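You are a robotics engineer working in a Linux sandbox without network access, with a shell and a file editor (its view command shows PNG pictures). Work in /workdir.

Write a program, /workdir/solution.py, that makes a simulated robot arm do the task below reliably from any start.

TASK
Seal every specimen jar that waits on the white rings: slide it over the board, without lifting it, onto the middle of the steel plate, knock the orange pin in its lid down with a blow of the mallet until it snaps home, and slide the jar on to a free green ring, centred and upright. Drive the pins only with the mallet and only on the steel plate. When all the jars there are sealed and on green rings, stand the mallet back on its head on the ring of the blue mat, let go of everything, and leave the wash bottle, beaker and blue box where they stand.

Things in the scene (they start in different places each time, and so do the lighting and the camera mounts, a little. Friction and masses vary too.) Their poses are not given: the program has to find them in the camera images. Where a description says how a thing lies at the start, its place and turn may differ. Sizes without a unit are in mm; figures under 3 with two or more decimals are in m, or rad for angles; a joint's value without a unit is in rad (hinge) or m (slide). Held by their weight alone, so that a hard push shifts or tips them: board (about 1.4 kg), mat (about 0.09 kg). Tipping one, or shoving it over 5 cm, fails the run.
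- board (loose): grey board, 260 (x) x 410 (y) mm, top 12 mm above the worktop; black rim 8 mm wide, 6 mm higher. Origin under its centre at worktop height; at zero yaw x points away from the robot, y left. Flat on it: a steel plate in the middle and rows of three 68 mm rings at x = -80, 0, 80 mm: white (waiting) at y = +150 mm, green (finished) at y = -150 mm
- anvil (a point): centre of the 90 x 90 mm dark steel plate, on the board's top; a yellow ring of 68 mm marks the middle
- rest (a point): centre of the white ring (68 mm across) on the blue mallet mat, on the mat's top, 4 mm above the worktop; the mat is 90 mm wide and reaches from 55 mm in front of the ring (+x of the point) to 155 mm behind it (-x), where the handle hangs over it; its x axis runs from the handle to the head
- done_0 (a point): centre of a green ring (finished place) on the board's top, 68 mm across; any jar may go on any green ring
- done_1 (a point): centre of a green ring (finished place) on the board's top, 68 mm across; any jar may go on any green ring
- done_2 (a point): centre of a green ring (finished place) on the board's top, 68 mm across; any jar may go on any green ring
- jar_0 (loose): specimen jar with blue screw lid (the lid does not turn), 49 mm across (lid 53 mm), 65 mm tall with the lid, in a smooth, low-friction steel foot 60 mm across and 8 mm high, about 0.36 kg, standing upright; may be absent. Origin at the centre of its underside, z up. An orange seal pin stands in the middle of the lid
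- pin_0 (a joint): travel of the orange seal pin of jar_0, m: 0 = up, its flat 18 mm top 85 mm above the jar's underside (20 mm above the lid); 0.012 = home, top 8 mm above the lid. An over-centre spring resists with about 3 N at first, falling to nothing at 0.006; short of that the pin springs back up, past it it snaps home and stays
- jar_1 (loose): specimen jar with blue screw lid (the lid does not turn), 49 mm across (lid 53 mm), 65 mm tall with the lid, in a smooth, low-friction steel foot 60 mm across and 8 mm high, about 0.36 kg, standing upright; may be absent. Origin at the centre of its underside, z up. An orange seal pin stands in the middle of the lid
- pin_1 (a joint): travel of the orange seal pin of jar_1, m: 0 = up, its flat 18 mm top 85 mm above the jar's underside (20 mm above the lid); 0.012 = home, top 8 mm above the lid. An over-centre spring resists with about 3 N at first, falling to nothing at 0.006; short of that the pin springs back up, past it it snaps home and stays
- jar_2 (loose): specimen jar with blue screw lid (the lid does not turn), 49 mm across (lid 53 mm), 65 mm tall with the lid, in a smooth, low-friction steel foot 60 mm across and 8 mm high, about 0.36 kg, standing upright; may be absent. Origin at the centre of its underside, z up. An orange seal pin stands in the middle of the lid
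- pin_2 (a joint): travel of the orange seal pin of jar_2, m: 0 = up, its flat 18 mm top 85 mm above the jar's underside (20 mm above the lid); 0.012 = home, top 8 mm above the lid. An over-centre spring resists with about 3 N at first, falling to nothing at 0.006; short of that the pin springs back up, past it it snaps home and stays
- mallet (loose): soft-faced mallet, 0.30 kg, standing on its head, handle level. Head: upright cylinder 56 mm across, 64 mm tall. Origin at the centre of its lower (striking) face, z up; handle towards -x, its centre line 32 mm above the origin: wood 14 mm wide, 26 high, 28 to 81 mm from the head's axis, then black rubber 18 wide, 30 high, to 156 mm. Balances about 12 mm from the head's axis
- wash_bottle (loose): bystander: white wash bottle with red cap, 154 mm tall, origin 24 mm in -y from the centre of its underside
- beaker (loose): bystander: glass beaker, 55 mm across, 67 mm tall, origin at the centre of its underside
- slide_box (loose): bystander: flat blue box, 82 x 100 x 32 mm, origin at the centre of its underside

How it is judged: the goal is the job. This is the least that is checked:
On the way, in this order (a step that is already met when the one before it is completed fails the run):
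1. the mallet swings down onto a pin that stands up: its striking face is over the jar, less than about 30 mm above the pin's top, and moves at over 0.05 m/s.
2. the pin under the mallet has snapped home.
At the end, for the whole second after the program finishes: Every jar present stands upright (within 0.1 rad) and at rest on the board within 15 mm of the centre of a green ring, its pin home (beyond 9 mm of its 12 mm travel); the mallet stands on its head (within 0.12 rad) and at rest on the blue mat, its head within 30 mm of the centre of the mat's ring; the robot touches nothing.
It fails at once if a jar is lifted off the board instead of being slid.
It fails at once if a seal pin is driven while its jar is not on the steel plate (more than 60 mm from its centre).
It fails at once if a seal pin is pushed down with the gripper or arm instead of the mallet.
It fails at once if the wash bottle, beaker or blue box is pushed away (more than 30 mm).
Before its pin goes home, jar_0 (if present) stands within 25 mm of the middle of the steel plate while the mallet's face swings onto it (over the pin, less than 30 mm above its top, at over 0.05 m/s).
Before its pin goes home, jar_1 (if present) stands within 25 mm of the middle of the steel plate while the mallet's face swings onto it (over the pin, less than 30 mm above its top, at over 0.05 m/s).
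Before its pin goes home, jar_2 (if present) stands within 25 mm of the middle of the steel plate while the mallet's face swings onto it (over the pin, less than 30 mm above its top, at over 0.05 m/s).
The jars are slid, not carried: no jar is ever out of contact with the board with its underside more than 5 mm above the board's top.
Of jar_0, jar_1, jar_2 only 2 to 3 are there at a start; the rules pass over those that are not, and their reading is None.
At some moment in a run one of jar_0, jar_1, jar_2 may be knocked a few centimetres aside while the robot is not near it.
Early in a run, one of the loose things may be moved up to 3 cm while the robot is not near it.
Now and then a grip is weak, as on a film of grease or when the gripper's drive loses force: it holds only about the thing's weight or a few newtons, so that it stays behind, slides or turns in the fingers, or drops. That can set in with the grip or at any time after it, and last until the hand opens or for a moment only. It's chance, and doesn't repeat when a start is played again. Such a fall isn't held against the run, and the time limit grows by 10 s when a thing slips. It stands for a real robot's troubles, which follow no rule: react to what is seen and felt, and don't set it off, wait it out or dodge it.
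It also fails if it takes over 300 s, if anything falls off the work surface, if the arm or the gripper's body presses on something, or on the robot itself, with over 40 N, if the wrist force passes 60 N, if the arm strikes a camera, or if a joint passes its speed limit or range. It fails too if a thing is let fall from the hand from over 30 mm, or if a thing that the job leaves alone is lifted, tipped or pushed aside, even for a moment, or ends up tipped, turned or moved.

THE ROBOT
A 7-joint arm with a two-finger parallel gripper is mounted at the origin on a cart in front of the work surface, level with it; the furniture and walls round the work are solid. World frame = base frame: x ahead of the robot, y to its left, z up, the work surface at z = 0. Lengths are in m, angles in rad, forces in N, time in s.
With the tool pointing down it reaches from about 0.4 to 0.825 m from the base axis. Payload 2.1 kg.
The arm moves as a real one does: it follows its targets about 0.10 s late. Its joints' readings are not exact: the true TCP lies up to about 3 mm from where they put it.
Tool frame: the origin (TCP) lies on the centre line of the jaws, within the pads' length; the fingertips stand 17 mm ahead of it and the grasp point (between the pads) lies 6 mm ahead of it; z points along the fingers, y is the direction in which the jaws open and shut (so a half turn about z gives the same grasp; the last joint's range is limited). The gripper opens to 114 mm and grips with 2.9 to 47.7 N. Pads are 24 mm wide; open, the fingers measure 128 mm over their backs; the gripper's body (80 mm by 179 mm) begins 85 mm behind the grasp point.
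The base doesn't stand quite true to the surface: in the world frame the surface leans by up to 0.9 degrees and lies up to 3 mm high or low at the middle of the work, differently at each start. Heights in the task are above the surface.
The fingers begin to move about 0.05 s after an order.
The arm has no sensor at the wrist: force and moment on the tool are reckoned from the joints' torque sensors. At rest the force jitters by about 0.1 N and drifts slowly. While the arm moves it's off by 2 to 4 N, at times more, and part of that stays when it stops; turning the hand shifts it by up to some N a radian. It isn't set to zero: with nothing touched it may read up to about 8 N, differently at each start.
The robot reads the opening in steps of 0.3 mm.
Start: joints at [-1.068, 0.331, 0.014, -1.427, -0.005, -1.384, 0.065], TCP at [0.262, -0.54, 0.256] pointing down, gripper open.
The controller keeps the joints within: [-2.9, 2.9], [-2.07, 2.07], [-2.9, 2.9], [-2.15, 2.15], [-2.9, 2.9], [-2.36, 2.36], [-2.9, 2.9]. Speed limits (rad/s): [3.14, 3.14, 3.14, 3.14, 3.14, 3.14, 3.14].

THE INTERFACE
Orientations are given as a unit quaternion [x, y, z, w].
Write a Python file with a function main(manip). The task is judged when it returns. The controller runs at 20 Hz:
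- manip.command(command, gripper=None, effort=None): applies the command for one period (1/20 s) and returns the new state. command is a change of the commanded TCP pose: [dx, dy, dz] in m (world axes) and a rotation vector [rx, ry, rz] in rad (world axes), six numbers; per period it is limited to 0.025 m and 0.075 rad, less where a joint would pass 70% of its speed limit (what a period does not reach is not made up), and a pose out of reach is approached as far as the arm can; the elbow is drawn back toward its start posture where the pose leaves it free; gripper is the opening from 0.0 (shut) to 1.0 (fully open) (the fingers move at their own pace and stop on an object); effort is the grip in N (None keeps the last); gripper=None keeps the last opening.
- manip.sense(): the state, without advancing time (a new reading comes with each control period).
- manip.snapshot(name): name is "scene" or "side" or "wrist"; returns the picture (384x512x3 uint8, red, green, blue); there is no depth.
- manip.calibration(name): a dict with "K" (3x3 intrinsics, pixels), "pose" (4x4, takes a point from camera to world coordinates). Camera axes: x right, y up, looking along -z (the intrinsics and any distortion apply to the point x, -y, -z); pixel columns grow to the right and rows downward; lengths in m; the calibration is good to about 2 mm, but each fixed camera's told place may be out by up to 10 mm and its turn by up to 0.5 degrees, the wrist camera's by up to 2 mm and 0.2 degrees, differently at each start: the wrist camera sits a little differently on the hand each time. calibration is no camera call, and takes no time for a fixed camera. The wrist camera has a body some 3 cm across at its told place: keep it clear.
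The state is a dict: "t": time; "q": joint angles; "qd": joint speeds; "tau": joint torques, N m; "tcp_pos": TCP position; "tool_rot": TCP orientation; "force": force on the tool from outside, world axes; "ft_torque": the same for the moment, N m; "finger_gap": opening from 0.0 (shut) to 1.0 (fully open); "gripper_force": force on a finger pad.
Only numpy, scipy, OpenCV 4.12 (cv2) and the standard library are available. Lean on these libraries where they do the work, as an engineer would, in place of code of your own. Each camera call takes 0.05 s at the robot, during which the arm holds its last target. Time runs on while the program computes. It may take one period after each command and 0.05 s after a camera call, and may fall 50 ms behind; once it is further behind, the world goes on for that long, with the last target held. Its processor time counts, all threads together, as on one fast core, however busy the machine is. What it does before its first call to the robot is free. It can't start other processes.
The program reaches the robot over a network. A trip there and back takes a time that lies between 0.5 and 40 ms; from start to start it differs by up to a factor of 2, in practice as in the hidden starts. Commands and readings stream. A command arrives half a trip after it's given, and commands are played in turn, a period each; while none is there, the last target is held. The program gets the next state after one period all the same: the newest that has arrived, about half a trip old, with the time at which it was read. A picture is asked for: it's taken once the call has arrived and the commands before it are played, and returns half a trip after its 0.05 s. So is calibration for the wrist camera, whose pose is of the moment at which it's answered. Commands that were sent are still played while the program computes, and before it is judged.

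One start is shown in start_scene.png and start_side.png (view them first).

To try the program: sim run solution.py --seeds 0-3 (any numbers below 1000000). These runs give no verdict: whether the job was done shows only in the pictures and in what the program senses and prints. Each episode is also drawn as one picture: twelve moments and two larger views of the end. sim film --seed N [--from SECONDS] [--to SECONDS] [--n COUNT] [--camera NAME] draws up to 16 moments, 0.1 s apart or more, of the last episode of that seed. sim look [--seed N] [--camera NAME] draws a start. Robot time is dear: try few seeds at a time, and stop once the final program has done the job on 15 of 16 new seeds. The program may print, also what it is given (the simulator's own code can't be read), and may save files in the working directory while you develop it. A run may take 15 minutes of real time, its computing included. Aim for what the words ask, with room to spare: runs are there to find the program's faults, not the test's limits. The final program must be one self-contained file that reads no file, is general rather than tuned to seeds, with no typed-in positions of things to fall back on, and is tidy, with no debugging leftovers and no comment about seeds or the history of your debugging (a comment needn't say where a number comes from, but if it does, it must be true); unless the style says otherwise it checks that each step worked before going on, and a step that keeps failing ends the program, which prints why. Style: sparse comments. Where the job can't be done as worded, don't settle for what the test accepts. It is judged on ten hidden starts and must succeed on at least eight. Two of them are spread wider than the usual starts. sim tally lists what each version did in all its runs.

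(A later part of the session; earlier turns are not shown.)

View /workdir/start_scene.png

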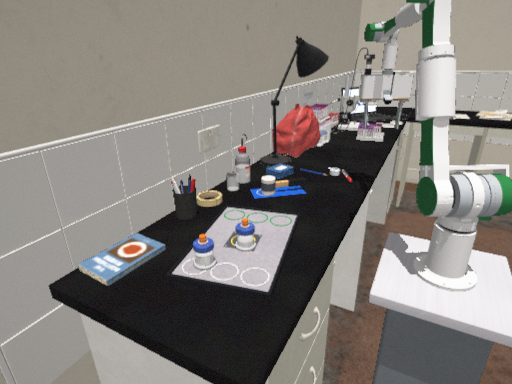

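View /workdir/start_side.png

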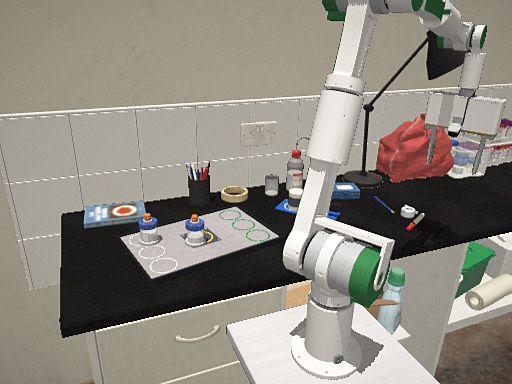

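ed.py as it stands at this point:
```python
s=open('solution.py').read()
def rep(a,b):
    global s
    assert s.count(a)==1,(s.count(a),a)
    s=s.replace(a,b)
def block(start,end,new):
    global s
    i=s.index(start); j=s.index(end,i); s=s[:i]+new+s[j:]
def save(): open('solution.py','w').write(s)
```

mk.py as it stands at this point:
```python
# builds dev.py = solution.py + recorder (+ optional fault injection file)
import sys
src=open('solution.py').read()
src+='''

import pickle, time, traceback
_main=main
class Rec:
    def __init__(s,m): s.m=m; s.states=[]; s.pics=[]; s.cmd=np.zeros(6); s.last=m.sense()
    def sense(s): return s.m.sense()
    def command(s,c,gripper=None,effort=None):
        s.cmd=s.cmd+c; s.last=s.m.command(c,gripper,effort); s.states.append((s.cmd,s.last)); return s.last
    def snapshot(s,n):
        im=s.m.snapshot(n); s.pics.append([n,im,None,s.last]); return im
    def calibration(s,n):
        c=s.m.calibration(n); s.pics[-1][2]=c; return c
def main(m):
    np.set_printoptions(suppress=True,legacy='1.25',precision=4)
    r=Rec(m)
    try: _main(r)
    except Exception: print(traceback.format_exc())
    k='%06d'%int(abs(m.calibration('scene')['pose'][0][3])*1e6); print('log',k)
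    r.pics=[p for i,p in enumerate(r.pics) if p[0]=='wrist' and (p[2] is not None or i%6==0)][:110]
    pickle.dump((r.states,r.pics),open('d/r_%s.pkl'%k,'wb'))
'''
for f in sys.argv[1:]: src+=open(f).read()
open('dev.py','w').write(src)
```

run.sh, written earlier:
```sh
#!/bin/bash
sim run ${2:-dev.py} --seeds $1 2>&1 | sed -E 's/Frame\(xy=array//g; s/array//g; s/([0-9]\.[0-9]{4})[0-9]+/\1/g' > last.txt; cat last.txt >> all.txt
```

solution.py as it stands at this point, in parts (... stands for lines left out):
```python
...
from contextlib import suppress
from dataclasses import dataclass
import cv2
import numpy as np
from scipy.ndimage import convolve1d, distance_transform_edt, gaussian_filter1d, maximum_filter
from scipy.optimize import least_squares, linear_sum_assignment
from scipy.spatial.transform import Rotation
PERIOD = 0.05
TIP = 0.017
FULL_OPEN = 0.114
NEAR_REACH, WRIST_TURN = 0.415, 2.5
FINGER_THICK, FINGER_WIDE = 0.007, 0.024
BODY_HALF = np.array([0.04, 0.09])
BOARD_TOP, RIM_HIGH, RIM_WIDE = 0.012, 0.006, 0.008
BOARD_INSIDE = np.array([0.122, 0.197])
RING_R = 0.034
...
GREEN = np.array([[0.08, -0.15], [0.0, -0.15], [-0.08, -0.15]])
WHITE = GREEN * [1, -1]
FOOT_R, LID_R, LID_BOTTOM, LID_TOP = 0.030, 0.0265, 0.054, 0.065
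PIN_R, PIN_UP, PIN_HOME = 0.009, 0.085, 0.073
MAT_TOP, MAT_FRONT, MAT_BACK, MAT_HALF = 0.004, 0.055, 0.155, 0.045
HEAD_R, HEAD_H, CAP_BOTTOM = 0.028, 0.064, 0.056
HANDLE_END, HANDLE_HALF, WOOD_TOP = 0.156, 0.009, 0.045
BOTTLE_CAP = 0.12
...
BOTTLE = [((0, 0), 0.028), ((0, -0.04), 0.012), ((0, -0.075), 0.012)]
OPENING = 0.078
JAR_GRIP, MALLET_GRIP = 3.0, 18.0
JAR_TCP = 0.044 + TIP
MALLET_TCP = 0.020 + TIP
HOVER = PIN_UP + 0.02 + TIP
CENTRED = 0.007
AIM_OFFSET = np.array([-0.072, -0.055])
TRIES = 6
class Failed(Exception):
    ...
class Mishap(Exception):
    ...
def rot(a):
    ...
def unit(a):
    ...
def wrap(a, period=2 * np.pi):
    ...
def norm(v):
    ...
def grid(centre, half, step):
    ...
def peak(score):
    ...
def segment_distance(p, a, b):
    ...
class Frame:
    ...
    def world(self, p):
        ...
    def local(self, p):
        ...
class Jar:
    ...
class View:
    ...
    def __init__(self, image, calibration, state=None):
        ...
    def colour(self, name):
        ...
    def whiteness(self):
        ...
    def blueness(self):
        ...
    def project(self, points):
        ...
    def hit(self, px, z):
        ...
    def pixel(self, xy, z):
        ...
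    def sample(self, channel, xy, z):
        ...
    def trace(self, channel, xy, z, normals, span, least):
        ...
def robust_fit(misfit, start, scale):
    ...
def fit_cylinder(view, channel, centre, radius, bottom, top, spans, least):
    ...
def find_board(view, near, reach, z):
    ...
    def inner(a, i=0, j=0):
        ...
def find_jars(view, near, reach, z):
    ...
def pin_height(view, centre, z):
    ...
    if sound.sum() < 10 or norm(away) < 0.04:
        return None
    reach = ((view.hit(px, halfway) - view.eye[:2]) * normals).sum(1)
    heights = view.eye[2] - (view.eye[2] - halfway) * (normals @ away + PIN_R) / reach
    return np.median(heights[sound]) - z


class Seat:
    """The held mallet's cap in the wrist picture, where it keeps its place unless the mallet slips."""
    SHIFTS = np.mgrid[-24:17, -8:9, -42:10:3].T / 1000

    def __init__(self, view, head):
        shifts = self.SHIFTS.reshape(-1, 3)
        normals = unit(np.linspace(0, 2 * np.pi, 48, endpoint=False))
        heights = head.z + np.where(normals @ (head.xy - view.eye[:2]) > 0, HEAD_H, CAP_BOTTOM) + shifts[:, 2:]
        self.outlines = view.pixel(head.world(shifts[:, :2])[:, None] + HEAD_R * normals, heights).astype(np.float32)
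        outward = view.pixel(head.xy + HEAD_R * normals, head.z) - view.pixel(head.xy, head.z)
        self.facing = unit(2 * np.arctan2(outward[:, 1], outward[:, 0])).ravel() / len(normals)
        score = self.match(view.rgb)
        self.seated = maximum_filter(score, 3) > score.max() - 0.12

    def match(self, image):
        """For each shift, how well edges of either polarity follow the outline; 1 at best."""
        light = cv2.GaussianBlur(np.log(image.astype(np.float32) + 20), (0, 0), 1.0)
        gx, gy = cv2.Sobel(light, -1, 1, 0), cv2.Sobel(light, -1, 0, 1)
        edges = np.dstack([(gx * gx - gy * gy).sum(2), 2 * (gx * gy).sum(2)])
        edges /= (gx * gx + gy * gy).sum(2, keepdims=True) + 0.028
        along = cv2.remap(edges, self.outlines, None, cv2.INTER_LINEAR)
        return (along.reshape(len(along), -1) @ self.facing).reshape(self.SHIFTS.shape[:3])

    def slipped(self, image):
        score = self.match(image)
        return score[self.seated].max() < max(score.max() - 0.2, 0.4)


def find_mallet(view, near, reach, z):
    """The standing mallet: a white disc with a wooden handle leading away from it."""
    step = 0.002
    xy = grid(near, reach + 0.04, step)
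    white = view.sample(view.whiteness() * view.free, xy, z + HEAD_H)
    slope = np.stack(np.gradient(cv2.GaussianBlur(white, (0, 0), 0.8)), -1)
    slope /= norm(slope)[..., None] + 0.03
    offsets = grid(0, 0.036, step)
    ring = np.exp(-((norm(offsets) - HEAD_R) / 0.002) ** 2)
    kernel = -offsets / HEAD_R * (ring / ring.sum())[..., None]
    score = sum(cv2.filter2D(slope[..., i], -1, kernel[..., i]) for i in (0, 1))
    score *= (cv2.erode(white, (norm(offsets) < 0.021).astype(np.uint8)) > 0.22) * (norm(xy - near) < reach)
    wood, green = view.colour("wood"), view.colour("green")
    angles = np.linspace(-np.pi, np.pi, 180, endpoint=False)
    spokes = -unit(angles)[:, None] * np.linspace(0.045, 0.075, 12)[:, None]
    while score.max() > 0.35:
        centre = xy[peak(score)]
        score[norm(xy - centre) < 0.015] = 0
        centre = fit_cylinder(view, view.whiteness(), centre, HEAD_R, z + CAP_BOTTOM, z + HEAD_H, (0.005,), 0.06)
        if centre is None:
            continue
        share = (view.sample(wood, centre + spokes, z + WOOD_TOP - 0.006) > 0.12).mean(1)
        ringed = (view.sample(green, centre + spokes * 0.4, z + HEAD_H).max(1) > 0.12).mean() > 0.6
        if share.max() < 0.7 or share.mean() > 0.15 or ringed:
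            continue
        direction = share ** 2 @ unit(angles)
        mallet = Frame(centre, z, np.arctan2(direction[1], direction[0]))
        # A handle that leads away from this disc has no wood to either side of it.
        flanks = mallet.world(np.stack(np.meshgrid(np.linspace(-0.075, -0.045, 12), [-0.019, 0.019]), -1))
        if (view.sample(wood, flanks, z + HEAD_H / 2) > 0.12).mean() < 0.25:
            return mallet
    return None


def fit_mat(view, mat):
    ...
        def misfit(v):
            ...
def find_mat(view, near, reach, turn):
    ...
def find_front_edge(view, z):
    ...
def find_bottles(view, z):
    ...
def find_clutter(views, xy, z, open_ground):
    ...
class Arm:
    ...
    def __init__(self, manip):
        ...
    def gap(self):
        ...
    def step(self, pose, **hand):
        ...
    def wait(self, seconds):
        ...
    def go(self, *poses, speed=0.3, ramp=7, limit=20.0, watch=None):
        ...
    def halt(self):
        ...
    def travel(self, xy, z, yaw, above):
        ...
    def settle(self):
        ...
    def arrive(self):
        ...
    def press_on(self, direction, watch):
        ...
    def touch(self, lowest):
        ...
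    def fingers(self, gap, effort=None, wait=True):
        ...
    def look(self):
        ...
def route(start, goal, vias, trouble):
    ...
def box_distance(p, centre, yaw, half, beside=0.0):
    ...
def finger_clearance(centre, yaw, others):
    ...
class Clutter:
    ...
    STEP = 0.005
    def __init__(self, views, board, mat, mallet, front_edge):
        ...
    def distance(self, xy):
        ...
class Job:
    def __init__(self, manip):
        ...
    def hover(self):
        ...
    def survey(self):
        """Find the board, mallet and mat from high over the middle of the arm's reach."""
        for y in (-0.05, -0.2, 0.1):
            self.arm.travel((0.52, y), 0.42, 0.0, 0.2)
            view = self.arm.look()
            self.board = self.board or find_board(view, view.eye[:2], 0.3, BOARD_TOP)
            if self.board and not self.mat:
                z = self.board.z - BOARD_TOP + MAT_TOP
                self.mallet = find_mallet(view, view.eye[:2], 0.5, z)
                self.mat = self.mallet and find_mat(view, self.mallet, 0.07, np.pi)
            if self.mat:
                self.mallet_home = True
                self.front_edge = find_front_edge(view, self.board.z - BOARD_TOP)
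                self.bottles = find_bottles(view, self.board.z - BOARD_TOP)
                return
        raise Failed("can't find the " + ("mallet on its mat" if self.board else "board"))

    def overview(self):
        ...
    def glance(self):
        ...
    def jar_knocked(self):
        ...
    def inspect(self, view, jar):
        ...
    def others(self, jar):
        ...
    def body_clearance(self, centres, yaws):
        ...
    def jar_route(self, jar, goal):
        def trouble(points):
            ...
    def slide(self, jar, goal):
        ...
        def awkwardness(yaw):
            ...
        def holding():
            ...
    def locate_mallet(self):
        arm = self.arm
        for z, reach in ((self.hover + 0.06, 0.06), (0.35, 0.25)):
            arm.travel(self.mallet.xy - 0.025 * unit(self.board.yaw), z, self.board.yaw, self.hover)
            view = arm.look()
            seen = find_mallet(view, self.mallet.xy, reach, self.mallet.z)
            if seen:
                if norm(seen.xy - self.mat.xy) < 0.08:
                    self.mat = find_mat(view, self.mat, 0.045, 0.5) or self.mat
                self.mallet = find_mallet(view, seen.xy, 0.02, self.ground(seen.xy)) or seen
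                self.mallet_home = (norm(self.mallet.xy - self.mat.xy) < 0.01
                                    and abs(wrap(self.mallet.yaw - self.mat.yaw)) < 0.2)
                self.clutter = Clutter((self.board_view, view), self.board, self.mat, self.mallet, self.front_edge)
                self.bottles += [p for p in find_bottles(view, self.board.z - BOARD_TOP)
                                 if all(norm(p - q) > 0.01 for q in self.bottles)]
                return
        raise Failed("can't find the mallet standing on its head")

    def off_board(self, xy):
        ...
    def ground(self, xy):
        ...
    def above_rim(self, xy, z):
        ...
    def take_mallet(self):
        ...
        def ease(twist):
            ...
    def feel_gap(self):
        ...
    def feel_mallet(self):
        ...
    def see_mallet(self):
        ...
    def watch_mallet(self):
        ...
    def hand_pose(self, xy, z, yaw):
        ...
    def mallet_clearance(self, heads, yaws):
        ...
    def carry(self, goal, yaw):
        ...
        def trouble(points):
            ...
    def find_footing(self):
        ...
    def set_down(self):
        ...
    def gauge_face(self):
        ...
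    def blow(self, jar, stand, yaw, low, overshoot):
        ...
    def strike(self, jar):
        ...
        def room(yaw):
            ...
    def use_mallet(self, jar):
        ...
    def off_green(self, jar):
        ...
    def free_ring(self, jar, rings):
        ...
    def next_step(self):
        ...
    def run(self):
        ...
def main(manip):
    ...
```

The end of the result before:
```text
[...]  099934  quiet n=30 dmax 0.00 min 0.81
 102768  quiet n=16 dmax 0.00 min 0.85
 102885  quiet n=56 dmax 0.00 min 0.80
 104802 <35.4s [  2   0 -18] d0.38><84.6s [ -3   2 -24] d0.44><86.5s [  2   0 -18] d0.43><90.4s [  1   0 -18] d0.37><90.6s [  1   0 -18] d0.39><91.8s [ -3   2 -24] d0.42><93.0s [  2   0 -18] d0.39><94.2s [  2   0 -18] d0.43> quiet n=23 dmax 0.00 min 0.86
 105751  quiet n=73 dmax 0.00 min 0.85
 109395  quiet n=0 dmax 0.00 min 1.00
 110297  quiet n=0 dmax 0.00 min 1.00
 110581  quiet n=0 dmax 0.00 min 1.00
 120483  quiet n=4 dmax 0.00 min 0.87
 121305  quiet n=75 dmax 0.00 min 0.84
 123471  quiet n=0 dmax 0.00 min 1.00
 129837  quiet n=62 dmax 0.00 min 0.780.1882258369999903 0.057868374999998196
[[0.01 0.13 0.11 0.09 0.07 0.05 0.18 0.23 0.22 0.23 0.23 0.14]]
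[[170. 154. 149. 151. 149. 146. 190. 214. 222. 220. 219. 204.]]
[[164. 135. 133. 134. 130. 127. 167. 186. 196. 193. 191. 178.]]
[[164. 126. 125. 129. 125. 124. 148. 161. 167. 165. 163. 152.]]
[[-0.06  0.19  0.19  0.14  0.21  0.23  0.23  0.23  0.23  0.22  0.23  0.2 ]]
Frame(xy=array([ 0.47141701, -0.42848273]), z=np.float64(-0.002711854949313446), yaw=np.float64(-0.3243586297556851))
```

```bash
cd /workdir && python3 - <<'EOF'
from ed import *
import ed
block('class Seat:','    def slipped(','''class Seat:
    """The held mallet's cap in the wrist picture, where it keeps its place unless the mallet slips."""
    SHIFTS = np.mgrid[-22:15, -6:7, -42:10:3].T / 1000

    def __init__(self, view, head):
        shifts = self.SHIFTS.reshape(-1, 3)
        normals = unit(np.linspace(0, 2 * np.pi, 40, endpoint=False))
        heights = head.z + np.where(normals @ (head.xy - view.eye[:2]) > 0, HEAD_H, CAP_BOTTOM) + shifts[:, 2:]
        outlines = view.pixel(head.world(shifts[:, :2])[:, None] + HEAD_R * normals, heights)
        (left, top), (right, bottom) = outlines.min((0, 1)).astype(int) - 4, outlines.max((0, 1)).astype(int) + 5
        self.window, self.outlines = np.s_[top:bottom, left:right], np.float32(outlines - [left, top])
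        outward = view.pixel(head.xy + HEAD_R * normals, head.z) - view.pixel(head.xy, head.z)
        # Doubled angles make an edge count the same whichever of its sides is the brighter.
        self.facing = np.float32(unit(2 * np.arctan2(outward[:, 1], outward[:, 0])) / len(normals))
        score = self.match(view.rgb)
        self.seated = maximum_filter(score, 3) > score.max() - 0.12

    def match(self, image):
        """For each shift, how well the picture's edges follow the cap's outline; 1 at best."""
        light = cv2.GaussianBlur(np.log(np.float32(image[self.window]) + 20), (0, 0), 1.0)
        gx, gy = cv2.Sobel(light, -1, 1, 0), cv2.Sobel(light, -1, 0, 1)
        edges = np.dstack([(gx * gx - gy * gy).sum(2), 2 * (gx * gy).sum(2)])
        edges /= (gx * gx + gy * gy).sum(2, keepdims=True) + 0.028
        along = cv2.remap(edges, self.outlines, None, cv2.INTER_LINEAR)
        return np.einsum("ijk,jk", along, self.facing).reshape(self.SHIFTS.shape[:3])

''')
rep('''                    self.mat = find_mat(view, self.mat, 0.045, 0.5) or self.mat''','''                    self.mat = find_mat(view, self.mat, 0.045, 0.5) or find_mat(view, self.mat, 0.1, 0.9) or self.mat''')
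save()
EOF
python3 t18.py | head -24
cat > t19.py <<'EOF'
import pickle,glob,numpy as np
src=open('solution.py').read()
A={};exec(src,A)
B={};exec(src.replace("z + WOOD_TOP - 0.006) > 0.12","z + WOOD_TOP - 0.006) > 0.08").replace("share.max() < 0.7","share.max() < 0.6"),B)
n=0
for f in sorted(glob.glob('d/r_*.pkl')):
    S,P=pickle.load(open(f,'rb'))
    for nm,im,cal,s in P:
        if cal is None or s['gripper_force']>8 or s['tcp_pos'][2]<.17: continue
        v=A['View'](im,cal,s); a=A['find_mallet'](v,v.eye[:2],.4,.004); b=B['find_mallet'](v,v.eye[:2],.4,.004); n+=1
        if (a is None)!=(b is None) or (a and (np.abs(a.xy-b.xy).max()>.001 or abs(a.yaw-b.yaw)>.03)):
            print(f,'%.1f z%.2f'%(s['t'],s['tcp_pos'][2]),a and (a.xy.round(3),round(a.yaw,2)),b and (b.xy.round(3),round(b.yaw,2)))
print(n)
EOF
python3 t19.py
```

```text

 082561  quiet n=0 dmax 0.00 min 1.00
 084419  quiet n=0 dmax 0.00 min 1.00
 085607 <16.2s [ -3  -1 -33] d0.60><27.7s [  4   1 -39] d0.78><28.9s [  8   0 -39] d0.75> quiet n=0 dmax 0.00 min 1.00
 095793 <130.5s [ -3   1 -15] d0.44> quiet n=23 dmax 0.13 min 0.77
 098073  quiet n=16 dmax 0.00 min 0.88
 098189  quiet n=30 dmax 0.00 min 0.88
 098309  quiet n=54 dmax 0.00 min 0.84
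 099540  quiet n=0 dmax 0.00 min 1.00
 099934  quiet n=30 dmax 0.00 min 0.78
 102768  quiet n=16 dmax 0.00 min 0.83
 102885  quiet n=56 dmax 0.00 min 0.80
 104802 <35.4s [ -4   2 -27] d0.39><84.6s [  2   0 -18] d0.46><86.5s [ -3   2 -24] d0.44><90.4s [  2   0 -18] d0.40><90.6s [  2   0 -18] d0.39><91.8s [  2   0 -18] d0.42><93.0s [  2   0 -18] d0.41><94.2s [  1   0 -18] d0.41> quiet n=23 dmax 0.00 min 0.86
 105751  quiet n=73 dmax 0.00 min 0.84
 109395  quiet n=0 dmax 0.00 min 1.00
 110297  quiet n=0 dmax 0.00 min 1.00
 110581  quiet n=0 dmax 0.00 min 1.00
 120483  quiet n=4 dmax 0.00 min 0.87
 121305  quiet n=75 dmax 0.00 min 0.84
 123471  quiet n=0 dmax 0.00 min 1.00
 129837  quiet n=62 dmax 0.00 min 0.810.0456320029999997 0.00469365200000027
[[0.01 0.13 0.11 0.09 0.07 0.05 0.18 0.23 0.22 0.23 0.23 0.14]]
[[170. 154. 149. 151. 149. 146. 190. 214. 222. 220. 219. 204.]]
[[164. 135. 133. 134. 130. 127. 167. 186. 196. 193. 191. 178.]]
d/r_085607.pkl 31.6 z0.19 None (array([ 0.493, -0.359]), np.float64(0.24))
d/r_095793.pkl 2.6 z0.42 (array([ 0.526, -0.35 ]), np.float64(-0.24)) (array([ 0.526, -0.35 ]), np.float64(-0.21))
d/r_095793.pkl 4.3 z0.31 None (array([0.713, 0.233]), np.float64(-2.19))
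d/r_095793.pkl 11.7 z0.30 (array([0.714, 0.233]), np.float64(-2.19)) None
d/r_095793.pkl 39.5 z0.30 (array([0.713, 0.234]), np.float64(-2.13)) None
d/r_095793.pkl 97.3 z0.30 (array([ 0.533, -0.335]), np.float64(-0.23)) (array([0.713, 0.233]), np.float64(-2.19))
d/r_098189.pkl 132.4 z0.20 (array([0.455, 0.05 ]), np.float64(0.36)) (array([0.455, 0.05 ]), np.float64(0.33))
d/r_120483.pkl 42.4 z0.20 None (array([0.582, 0.057]), np.float64(0.09))
d/r_120483.pkl 51.8 z0.19 None (array([ 0.445, -0.035]), np.float64(1.55))
d/r_120483.pkl 53.1 z0.35 None (array([0.605, 0.2  ]), np.float64(-0.33))
d/r_120483.pkl 63.1 z0.35 None (array([0.605, 0.195]), np.float64(-0.44))
d/r_120483.pkl 82.0 z0.35 (array([0.714, 0.221]), np.float64(-1.67)) (array([0.714, 0.221]), np.float64(-1.71))
d/r_129837.pkl 4.4 z0.31 (array([0.711, 0.234]), np.float64(-2.09)) (array([0.553, 0.041]), np.float64(-1.53))
d/r_129837.pkl 56.3 z0.30 (array([0.713, 0.236]), np.float64(-2.1)) None
213
```

```bash
cd /workdir && python3 - <<'EOF'
from ed import *
rep("for z, reach in ((self.hover + 0.06, 0.06), (0.35, 0.25)):","for z, reach in ((self.hover + 0.06, 0.06), (0.35, 0.25), (0.26, 0.15)):")
save()
EOF
python3 mk.py inj2.py && ./run.sh 304-305; cat last.txt; awk 'length>120' solution.py
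```

```text
seed 304: ran (111.37 s, 2.07 s of it while the program computed)
  peaks (forces smoothed over 0.04 s; joint_speed as a share of its limit): {'wrist_N': 15.63, 'joint_speed': 0.32}
  printed:
      4.4 s: slide to the plate
     11.4 s: strike
    INJECT ('behind', 999) 15.8
     18.6 s: the mallet slid in the fingers
     21.3 s: strike
    INJECT ('carry', 3) 26.6
     27.8 s: the mallet slid in the fingers
     30.4 s: strike
    INJECT ('carry', 999) 35.6
     38.1 s: the mallet slid in the fingers
     40.7 s: strike
     63.7 s: slide to a green ring
     71.7 s: slide to the plate
     79.2 s: strike
    102.2 s: slide to a green ring
    done: 2 jars sealed, all within 4 mm of a green ring's centre; mallet 0 mm from its ring's centre
    log 098073
seed 305: ran (132.03 s, 2.5 s of it while the program computed)
  peaks (forces smoothed over 0.04 s; joint_speed as a share of its limit): {'wrist_N': 12.09, 'joint_speed': 0.31}
  printed:
      4.3 s: slide to the plate
     10.5 s: strike
    INJECT ('behind', 999) 15.1
     18.0 s: the mallet slid in the fingers
     20.8 s: return the mallet
     32.2 s: slide to the plate
     40.1 s: strike
    INJECT ('carry', 3) 45.5
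     46.6 s: the mallet slid in the fingers
     49.3 s: strike
    INJECT ('carry', 999) 54.7
     57.3 s: the mallet slid in the fingers
     60.0 s: strike
     83.8 s: slide to a green ring
     91.8 s: slide to the plate
     99.0 s: strike
    122.7 s: slide to a green ring
    done: 2 jars sealed, all within 2 mm of a green ring's centre; mallet 2 mm from its ring's centre
    log 085607
seed 304 drawn, picture: /workdir/pics/film_60_304.png
seed 305 drawn, picture: /workdir/pics/film_60_305.png
2 run
```

```bash
cd /workdir && python3 - <<'EOF'
import ast,re
s=open('solution.py').read(); t=ast.parse(s)
names=set()
for n in ast.walk(t):
    if isinstance(n,(ast.FunctionDef,ast.ClassDef)): names.add(n.name)
    if isinstance(n,ast.Name) and n.id.isupper(): names.add(n.id)
    if isinstance(n,ast.alias): names.add(n.asname or n.name)
print([n for n in names if len(re.findall(r'\b%s\b'%n,s))<2])
EOF
md5sum solution.py; ./run.sh 400-403 solution.py; cat last.txt
```

```text
['main']
ab8d07c2036ccc0b631c1342cb3d59db  solution.py
seed 400: ran (117.96 s, 1.77 s of it while the program computed)
  peaks (forces smoothed over 0.04 s; joint_speed as a share of its limit): {'wrist_N': 16.12, 'joint_speed': 0.36}
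  printed:
      4.5 s: slide to the plate
     11.6 s: strike
     37.6 s: slide to a green ring
     45.6 s: slide to the plate
     53.3 s: strike
    the jar has left the middle of the plate
     75.1 s: slide to the plate
     82.8 s: strike
    108.8 s: slide to a green ring
    done: 2 jars sealed, all within 2 mm of a green ring's centre; mallet 1 mm from its ring's centre
seed 401: ran (117.03 s, 1.89 s of it while the program computed)
  peaks (forces smoothed over 0.04 s; joint_speed as a share of its limit): {'wrist_N': 13.08, 'joint_speed': 0.33}
  printed:
      4.4 s: slide to the plate
     11.0 s: strike
     32.6 s: slide to a green ring
     40.8 s: slide to the plate
     48.8 s: strike
     70.5 s: slide to a green ring
     78.3 s: slide to the plate
     86.1 s: strike
    107.9 s: slide to a green ring
    done: 3 jars sealed, all within 4 mm of a green ring's centre; mallet 1 mm from its ring's centre
seed 402: ran (121.74 s, 1.87 s of it while the program computed)
  peaks (forces smoothed over 0.04 s; joint_speed as a share of its limit): {'wrist_N': 12.7, 'joint_speed': 0.32}
  printed:
      4.5 s: slide to the plate
     11.5 s: strike
     34.7 s: slide to a green ring
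     42.9 s: slide to the plate
     50.6 s: strike
     73.5 s: slide to a green ring
     81.0 s: slide to the plate
     89.1 s: strike
    112.2 s: slide to a green ring
    done: 3 jars sealed, all within 4 mm of a green ring's centre; mallet 0 mm from its ring's centre
seed 403: ran (131.71 s, 1.93 s of it while the program computed)
  peaks (forces smoothed over 0.04 s; joint_speed as a share of its limit): {'wrist_N': 12.83, 'joint_speed': 0.3}
  printed:
      4.6 s: slide to the plate
     13.4 s: strike
     39.7 s: slide to a green ring
     47.7 s: slide to the plate
     54.7 s: strike
     81.0 s: slide to a green ring
     88.5 s: slide to the plate
     96.3 s: strike
    122.6 s: slide to a green ring
    done: 3 jars sealed, all within 2 mm of a green ring's centre; mallet 1 mm from its ring's centre
seed 400 drawn, picture: /workdir/pics/film_64_400.png
seed 401 drawn, picture: /workdir/pics/film_64_401.png
seed 402 drawn, picture: /workdir/pics/film_64_402.png
seed 403 drawn, picture: /workdir/pics/film_64_403.png
4 run
```

```bash
cd /workdir && ./run.sh 404-407 solution.py; cat last.txt; ./run.sh 408-411 solution.py; cat last.txt
```

```text
seed 404: ran (147.06 s, 2.36 s of it while the program computed)
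  peaks (forces smoothed over 0.04 s; joint_speed as a share of its limit): {'wrist_N': 10.51, 'joint_speed': 0.29}
  printed:
      4.3 s: slide to the plate
     10.4 s: strike
     35.3 s: slide to a green ring
     43.3 s: slide to the plate
     50.9 s: strike
     58.3 s: the mallet slid in the fingers
     61.0 s: strike
     65.0 s: a jar has moved
     67.7 s: slide to the plate
     75.8 s: strike
     99.1 s: slide to a green ring
    106.8 s: slide to the plate
    114.5 s: strike
    137.9 s: slide to a green ring
    done: 3 jars sealed, all within 2 mm of a green ring's centre; mallet 2 mm from its ring's centre
seed 405: ran (87.94 s, 1.45 s of it while the program computed)
  peaks (forces smoothed over 0.04 s; joint_speed as a share of its limit): {'wrist_N': 11.23, 'joint_speed': 0.29}
  printed:
      4.5 s: slide to the plate
     11.2 s: strike
     36.9 s: slide to a green ring
     45.0 s: slide to the plate
     52.5 s: strike
     78.0 s: slide to a green ring
    done: 2 jars sealed, all within 1 mm of a green ring's centre; mallet 1 mm from its ring's centre
seed 406: ran (122.32 s, 1.92 s of it while the program computed)
  peaks (forces smoothed over 0.04 s; joint_speed as a share of its limit): {'wrist_N': 9.99, 'joint_speed': 0.41}
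  printed:
      4.4 s: slide to the plate
     10.6 s: strike
     20.4 s: the mallet slid in the fingers
     22.5 s: strike
     27.8 s: a jar has moved
     30.0 s: strike
     51.0 s: slide to a green ring
     58.9 s: slide to the plate
     66.8 s: strike
    the jar has left the middle of the plate
     86.6 s: strike
    113.1 s: slide to a green ring
    done: 2 jars sealed, all within 2 mm of a green ring's centre; mallet 2 mm from its ring's centre
seed 407: ran (135.45 s, 2.08 s of it while the program computed)
  peaks (forces smoothed over 0.04 s; joint_speed as a share of its limit): {'wrist_N': 13.25, 'joint_speed': 0.33}
  printed:
      4.5 s: slide to the plate
     11.9 s: strike
     23.1 s: the mallet didn't meet the board
     25.1 s: strike
     44.8 s: slide to a green ring
     53.0 s: slide to the plate
     60.2 s: strike
     85.0 s: slide to a green ring
     92.9 s: slide to the plate
    101.2 s: strike
    126.3 s: slide to a green ring
    done: 3 jars sealed, all within 4 mm of a green ring's centre; mallet 0 mm from its ring's centre
seed 404 drawn, picture: /workdir/pics/film_68_404.png
seed 405 drawn, picture: /workdir/pics/film_68_405.png
seed 406 drawn, picture: /workdir/pics/film_68_406.png
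seed 407 drawn, picture: /workdir/pics/film_68_407.png
4 run
seed 408: ran (88.03 s, 1.35 s of it while the program computed)
  peaks (forces smoothed over 0.04 s; joint_speed as a share of its limit): {'wrist_N': 11.41, 'joint_speed': 0.35}
  printed:
      4.5 s: slide to the plate
     12.0 s: strike
     37.8 s: slide to a green ring
     45.6 s: slide to the plate
     52.8 s: strike
     78.7 s: slide to a green ring
    done: 2 jars sealed, all within 5 mm of a green ring's centre; mallet 0 mm from its ring's centre
seed 409: ran (84.7 s, 1.37 s of it while the program computed)
  peaks (forces smoothed over 0.04 s; joint_speed as a share of its limit): {'wrist_N': 12.86, 'joint_speed': 0.32}
  printed:
      4.6 s: slide to the plate
     11.0 s: strike
     35.3 s: slide to a green ring
     43.4 s: slide to the plate
     51.3 s: strike
     75.4 s: slide to a green ring
    done: 2 jars sealed, all within 3 mm of a green ring's centre; mallet 2 mm from its ring's centre
seed 410: ran (152.96 s, 2.23 s of it while the program computed)
  peaks (forces smoothed over 0.04 s; joint_speed as a share of its limit): {'wrist_N': 12.07, 'joint_speed': 0.32}
  printed:
      4.7 s: slide to the plate
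     11.5 s: strike
     39.3 s: slide to a green ring
     47.4 s: slide to the plate
     54.7 s: strike
     61.3 s: a jar has moved
     64.5 s: slide to the plate
     71.4 s: strike
    100.2 s: slide to a green ring
    107.7 s: slide to the plate
    115.5 s: strike
    143.5 s: slide to a green ring
    done: 3 jars sealed, all within 4 mm of a green ring's centre; mallet 8 mm from its ring's centre
seed 411: ran (141.37 s, 2.07 s of it while the program computed)
  peaks (forces smoothed over 0.04 s; joint_speed as a share of its limit): {'wrist_N': 14.2, 'joint_speed': 0.34}
  printed:
      4.7 s: slide to the plate
     12.2 s: strike
     16.8 s: a jar has moved
     19.9 s: strike
     46.2 s: slide to a green ring
     54.5 s: slide to the plate
     62.2 s: strike
     88.7 s: slide to a green ring
     96.6 s: slide to the plate
    104.8 s: strike
    131.8 s: slide to a green ring
    done: 3 jars sealed, all within 2 mm of a green ring's centre; mallet 1 mm from its ring's centre
seed 408 drawn, picture: /workdir/pics/film_72_408.png
seed 409 drawn, picture: /workdir/pics/film_72_409.png
seed 410 drawn, picture: /workdir/pics/film_72_410.png
seed 411 drawn, picture: /workdir/pics/film_72_411.png
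4 run
```

```bash
cd /workdir && sim film --seed 406 --from 14 --to 24 --n 16 --camera wrist; sim film --seed 407 --from 18 --to 24 --n 16 --camera wrist;  sim film --seed 406 --from 70 --to 84 --n 16 --camera wrist; ./run.sh 412-415 solution.py; cat last.txt
```

```text
picture: /workdir/pics/part_2_406.png
picture: /workdir/pics/part_3_407.png
picture: /workdir/pics/part_4_406.png
seed 412: ran (121.98 s, 1.88 s of it while the program computed)
  peaks (forces smoothed over 0.04 s; joint_speed as a share of its limit): {'wrist_N': 13.19, 'joint_speed': 0.3}
  printed:
      4.4 s: slide to the plate
     10.8 s: strike
     34.4 s: slide to a green ring
     42.4 s: slide to the plate
     50.1 s: strike
     73.7 s: slide to a green ring
     81.4 s: slide to the plate
     89.0 s: strike
    112.8 s: slide to a green ring
    done: 3 jars sealed, all within 4 mm of a green ring's centre; mallet 1 mm from its ring's centre
seed 413: ran (133.87 s, 1.77 s of it while the program computed)
  peaks (forces smoothed over 0.04 s; joint_speed as a share of its limit): {'wrist_N': 12.19, 'joint_speed': 0.33}
  printed:
      4.6 s: slide to the plate
     12.1 s: strike
     38.9 s: slide to a green ring
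     47.1 s: slide to the plate
     55.0 s: strike
     81.9 s: slide to a green ring
     89.6 s: slide to the plate
     97.2 s: strike
    124.5 s: slide to a green ring
    done: 3 jars sealed, all within 4 mm of a green ring's centre; mallet 0 mm from its ring's centre
seed 414: ran (89.33 s, 1.36 s of it while the program computed)
  peaks (forces smoothed over 0.04 s; joint_speed as a share of its limit): {'wrist_N': 14.11, 'joint_speed': 0.31}
  printed:
      4.6 s: slide to the plate
     11.2 s: strike
     34.6 s: slide to a green ring
     42.8 s: slide to a green ring
     49.3 s: slide to the plate
     56.7 s: strike
     79.9 s: slide to a green ring
    done: 2 jars sealed, all within 5 mm of a green ring's centre; mallet 2 mm from its ring's centre
seed 415: ran (91.76 s, 1.38 s of it while the program computed)
  peaks (forces smoothed over 0.04 s; joint_speed as a share of its limit): {'wrist_N': 11.04, 'joint_speed': 0.35}
  printed:
      4.7 s: slide to the plate
     11.6 s: strike
     39.2 s: slide to a green ring
     47.5 s: slide to the plate
     55.0 s: strike
     82.2 s: slide to a green ring
    done: 2 jars sealed, all within 4 mm of a green ring's centre; mallet 2 mm from its ring's centre
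seed 412 drawn, picture: /workdir/pics/film_76_412.png
seed 413 drawn, picture: /workdir/pics/film_76_413.png
seed 414 drawn, picture: /workdir/pics/film_76_414.png
seed 415 drawn, picture: /workdir/pics/film_76_415.png
4 run
```

View /workdir/pics/part_2_406.png

View /workdir/pics/part_3_407.png

View /workdir/pics/part_4_406.png

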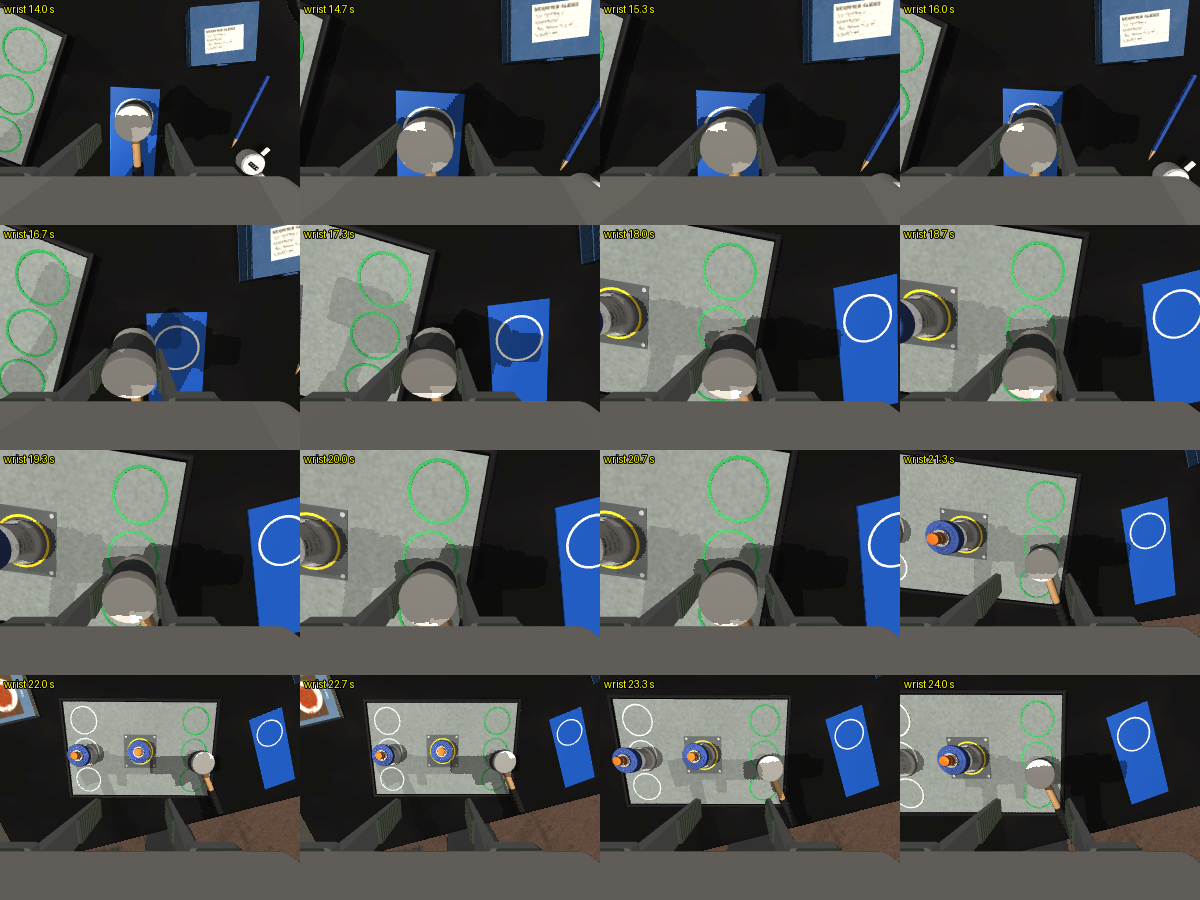

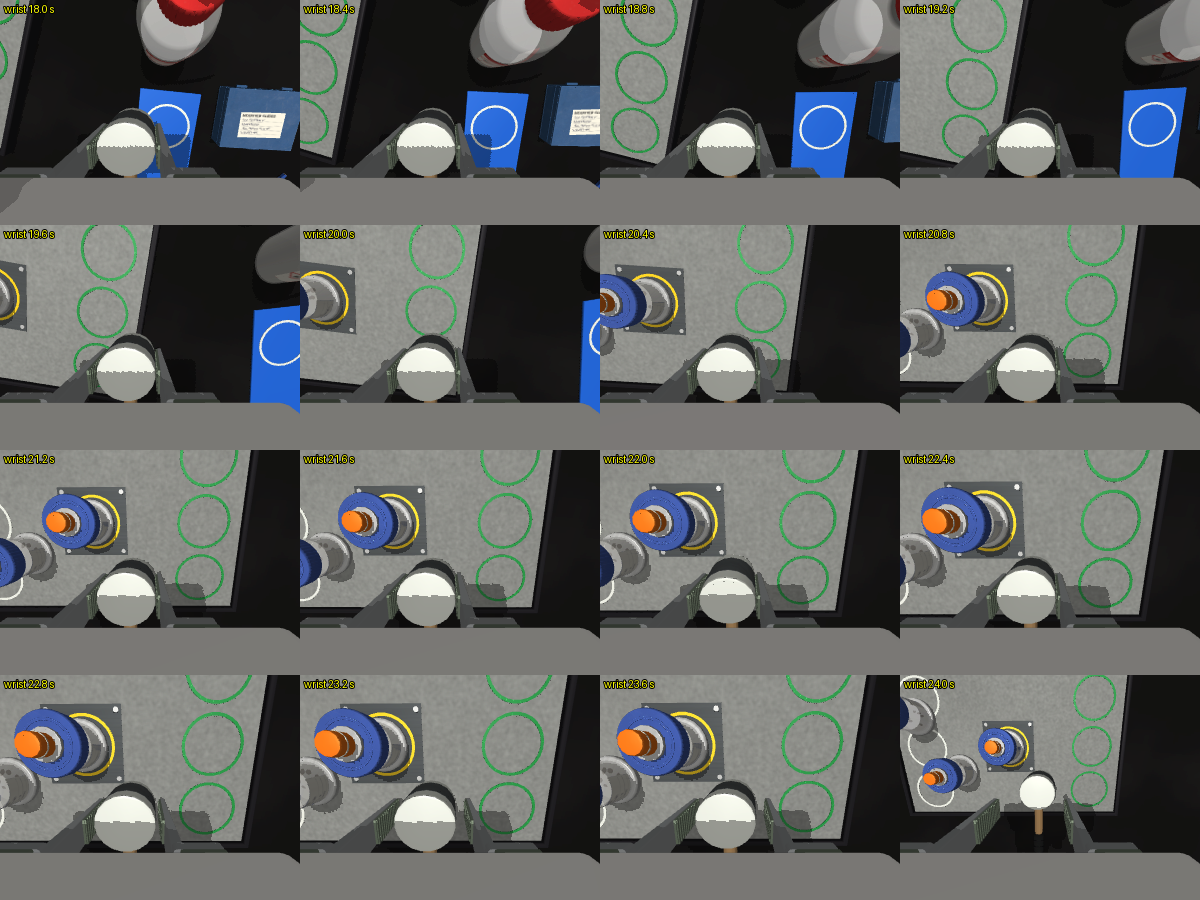

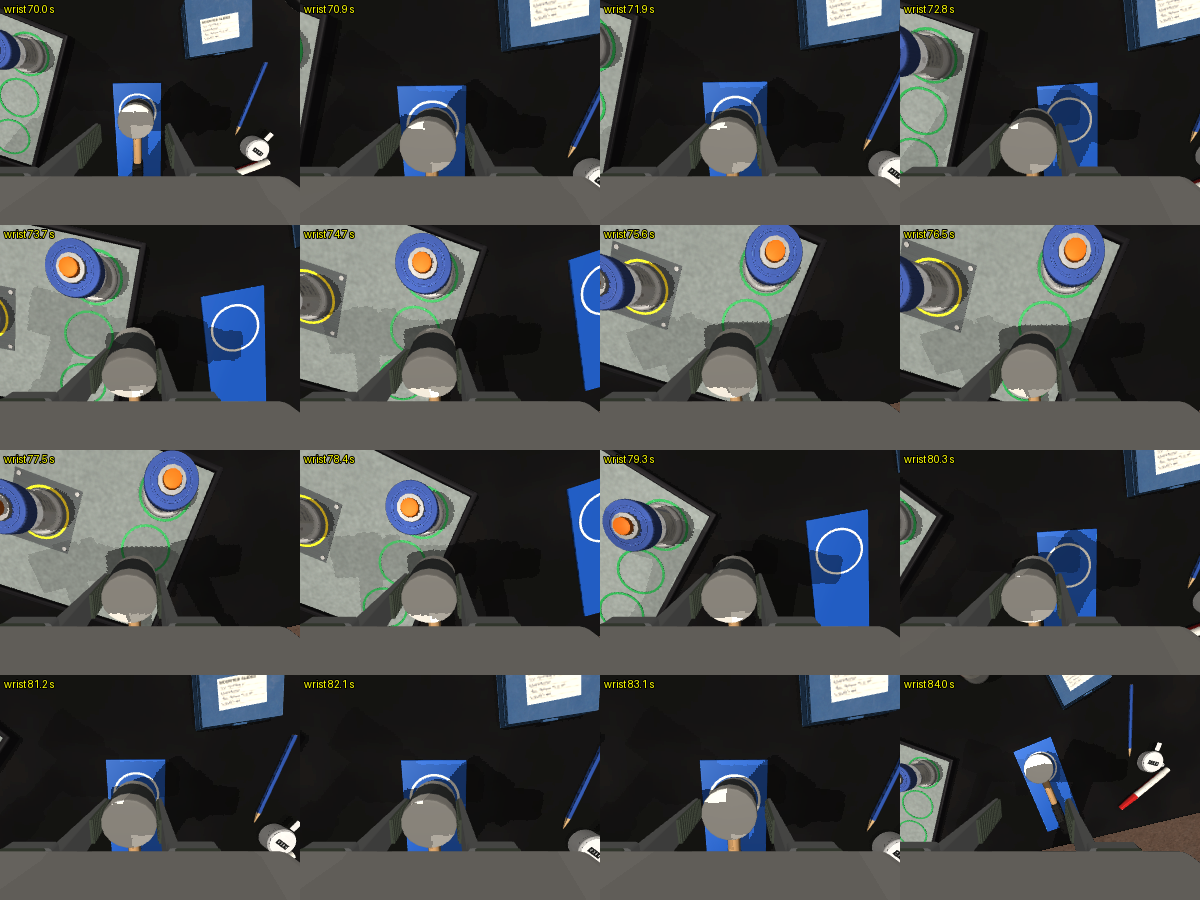

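```bash
cd /workdir && cat > tr2.py <<'EOF'

_c=Job.carry
def _carry(self,goal,yaw):
    try: return _c(self,goal,yaw)
    finally:
        s=self.arm.state
        print('carry',round(s['t'],1),'goal',goal,round(yaw,2),'twist',self.twist,'pose',self.arm.pose,'tcp',np.array(s['tcp_pos']),'eul',Rotation.from_quat(s['tool_rot']).as_euler('xyz'),'q',np.round(s['q'],2),'board',self.board.xy,round(self.board.yaw,2),'face',self.face)
Job.carry=_carry
EOF
python3 mk.py tr2.py && ./run.sh 406; cat last.txt
```

```text
seed 406: ran (83.24 s, 1.38 s of it while the program computed)
  peaks (forces smoothed over 0.04 s; joint_speed as a share of its limit): {'wrist_N': 14.45, 'joint_speed': 0.33}
  printed:
      4.4 s: slide to the plate
     10.5 s: strike
    carry 19.3 goal [ 0.4565 -0.0314] -0.27 twist 0 pose [ 0.4555 -0.0311  0.0708 -0.2694] tcp [ 0.4564 -0.0306  0.0713] eul [-3.1404 -0.0028 -0.2689] q [ 0.04  0.22 -0.03 -2.02  0.01 -0.89  0.27] board [0.5406 0.0024] -0.27 face [ 0.0011  0.     -0.0372]
    carry 28.7 goal [ 0.4915 -0.357 ] 0.11 twist 0 pose [ 0.4904 -0.3571  0.0704  0.109 ] tcp [ 0.4904 -0.3574  0.0708] eul [-3.1412 -0.0005  0.1091] q [-0.53  0.5  -0.06 -1.63  0.03 -1.01 -0.7 ] board [0.5406 0.0024] -0.27 face [ 0.0011  0.     -0.0368]
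     34.4 s: slide to a green ring
     42.4 s: slide to the plate
     50.3 s: strike
    carry 59.1 goal [ 0.4569 -0.03  ] -0.27 twist 0 pose [ 0.4565 -0.0299  0.0709 -0.27  ] tcp [ 0.4573 -0.0292  0.0711] eul [-3.141  -0.0024 -0.2705] q [ 0.05  0.23 -0.03 -2.02  0.01 -0.89  0.28] board [0.541  0.0038] -0.27 face [ 0.0005  0.     -0.0369]
    carry 68.6 goal [ 0.4915 -0.3572] 0.11 twist 0 pose [ 0.491  -0.3572  0.0701  0.1098] tcp [ 0.4911 -0.3574  0.0702] eul [ 3.1414 -0.0006  0.1075] q [-0.53  0.5  -0.06 -1.63  0.03 -1.01 -0.7 ] board [0.541  0.0038] -0.27 face [ 0.0005  0.     -0.0361]
     74.2 s: slide to a green ring
    done: 2 jars sealed, all within 2 mm of a green ring's centre; mallet 1 mm from its ring's centre
    log 093878
seed 406 drawn, picture: /workdir/pics/film_77_406.png
1 run
```

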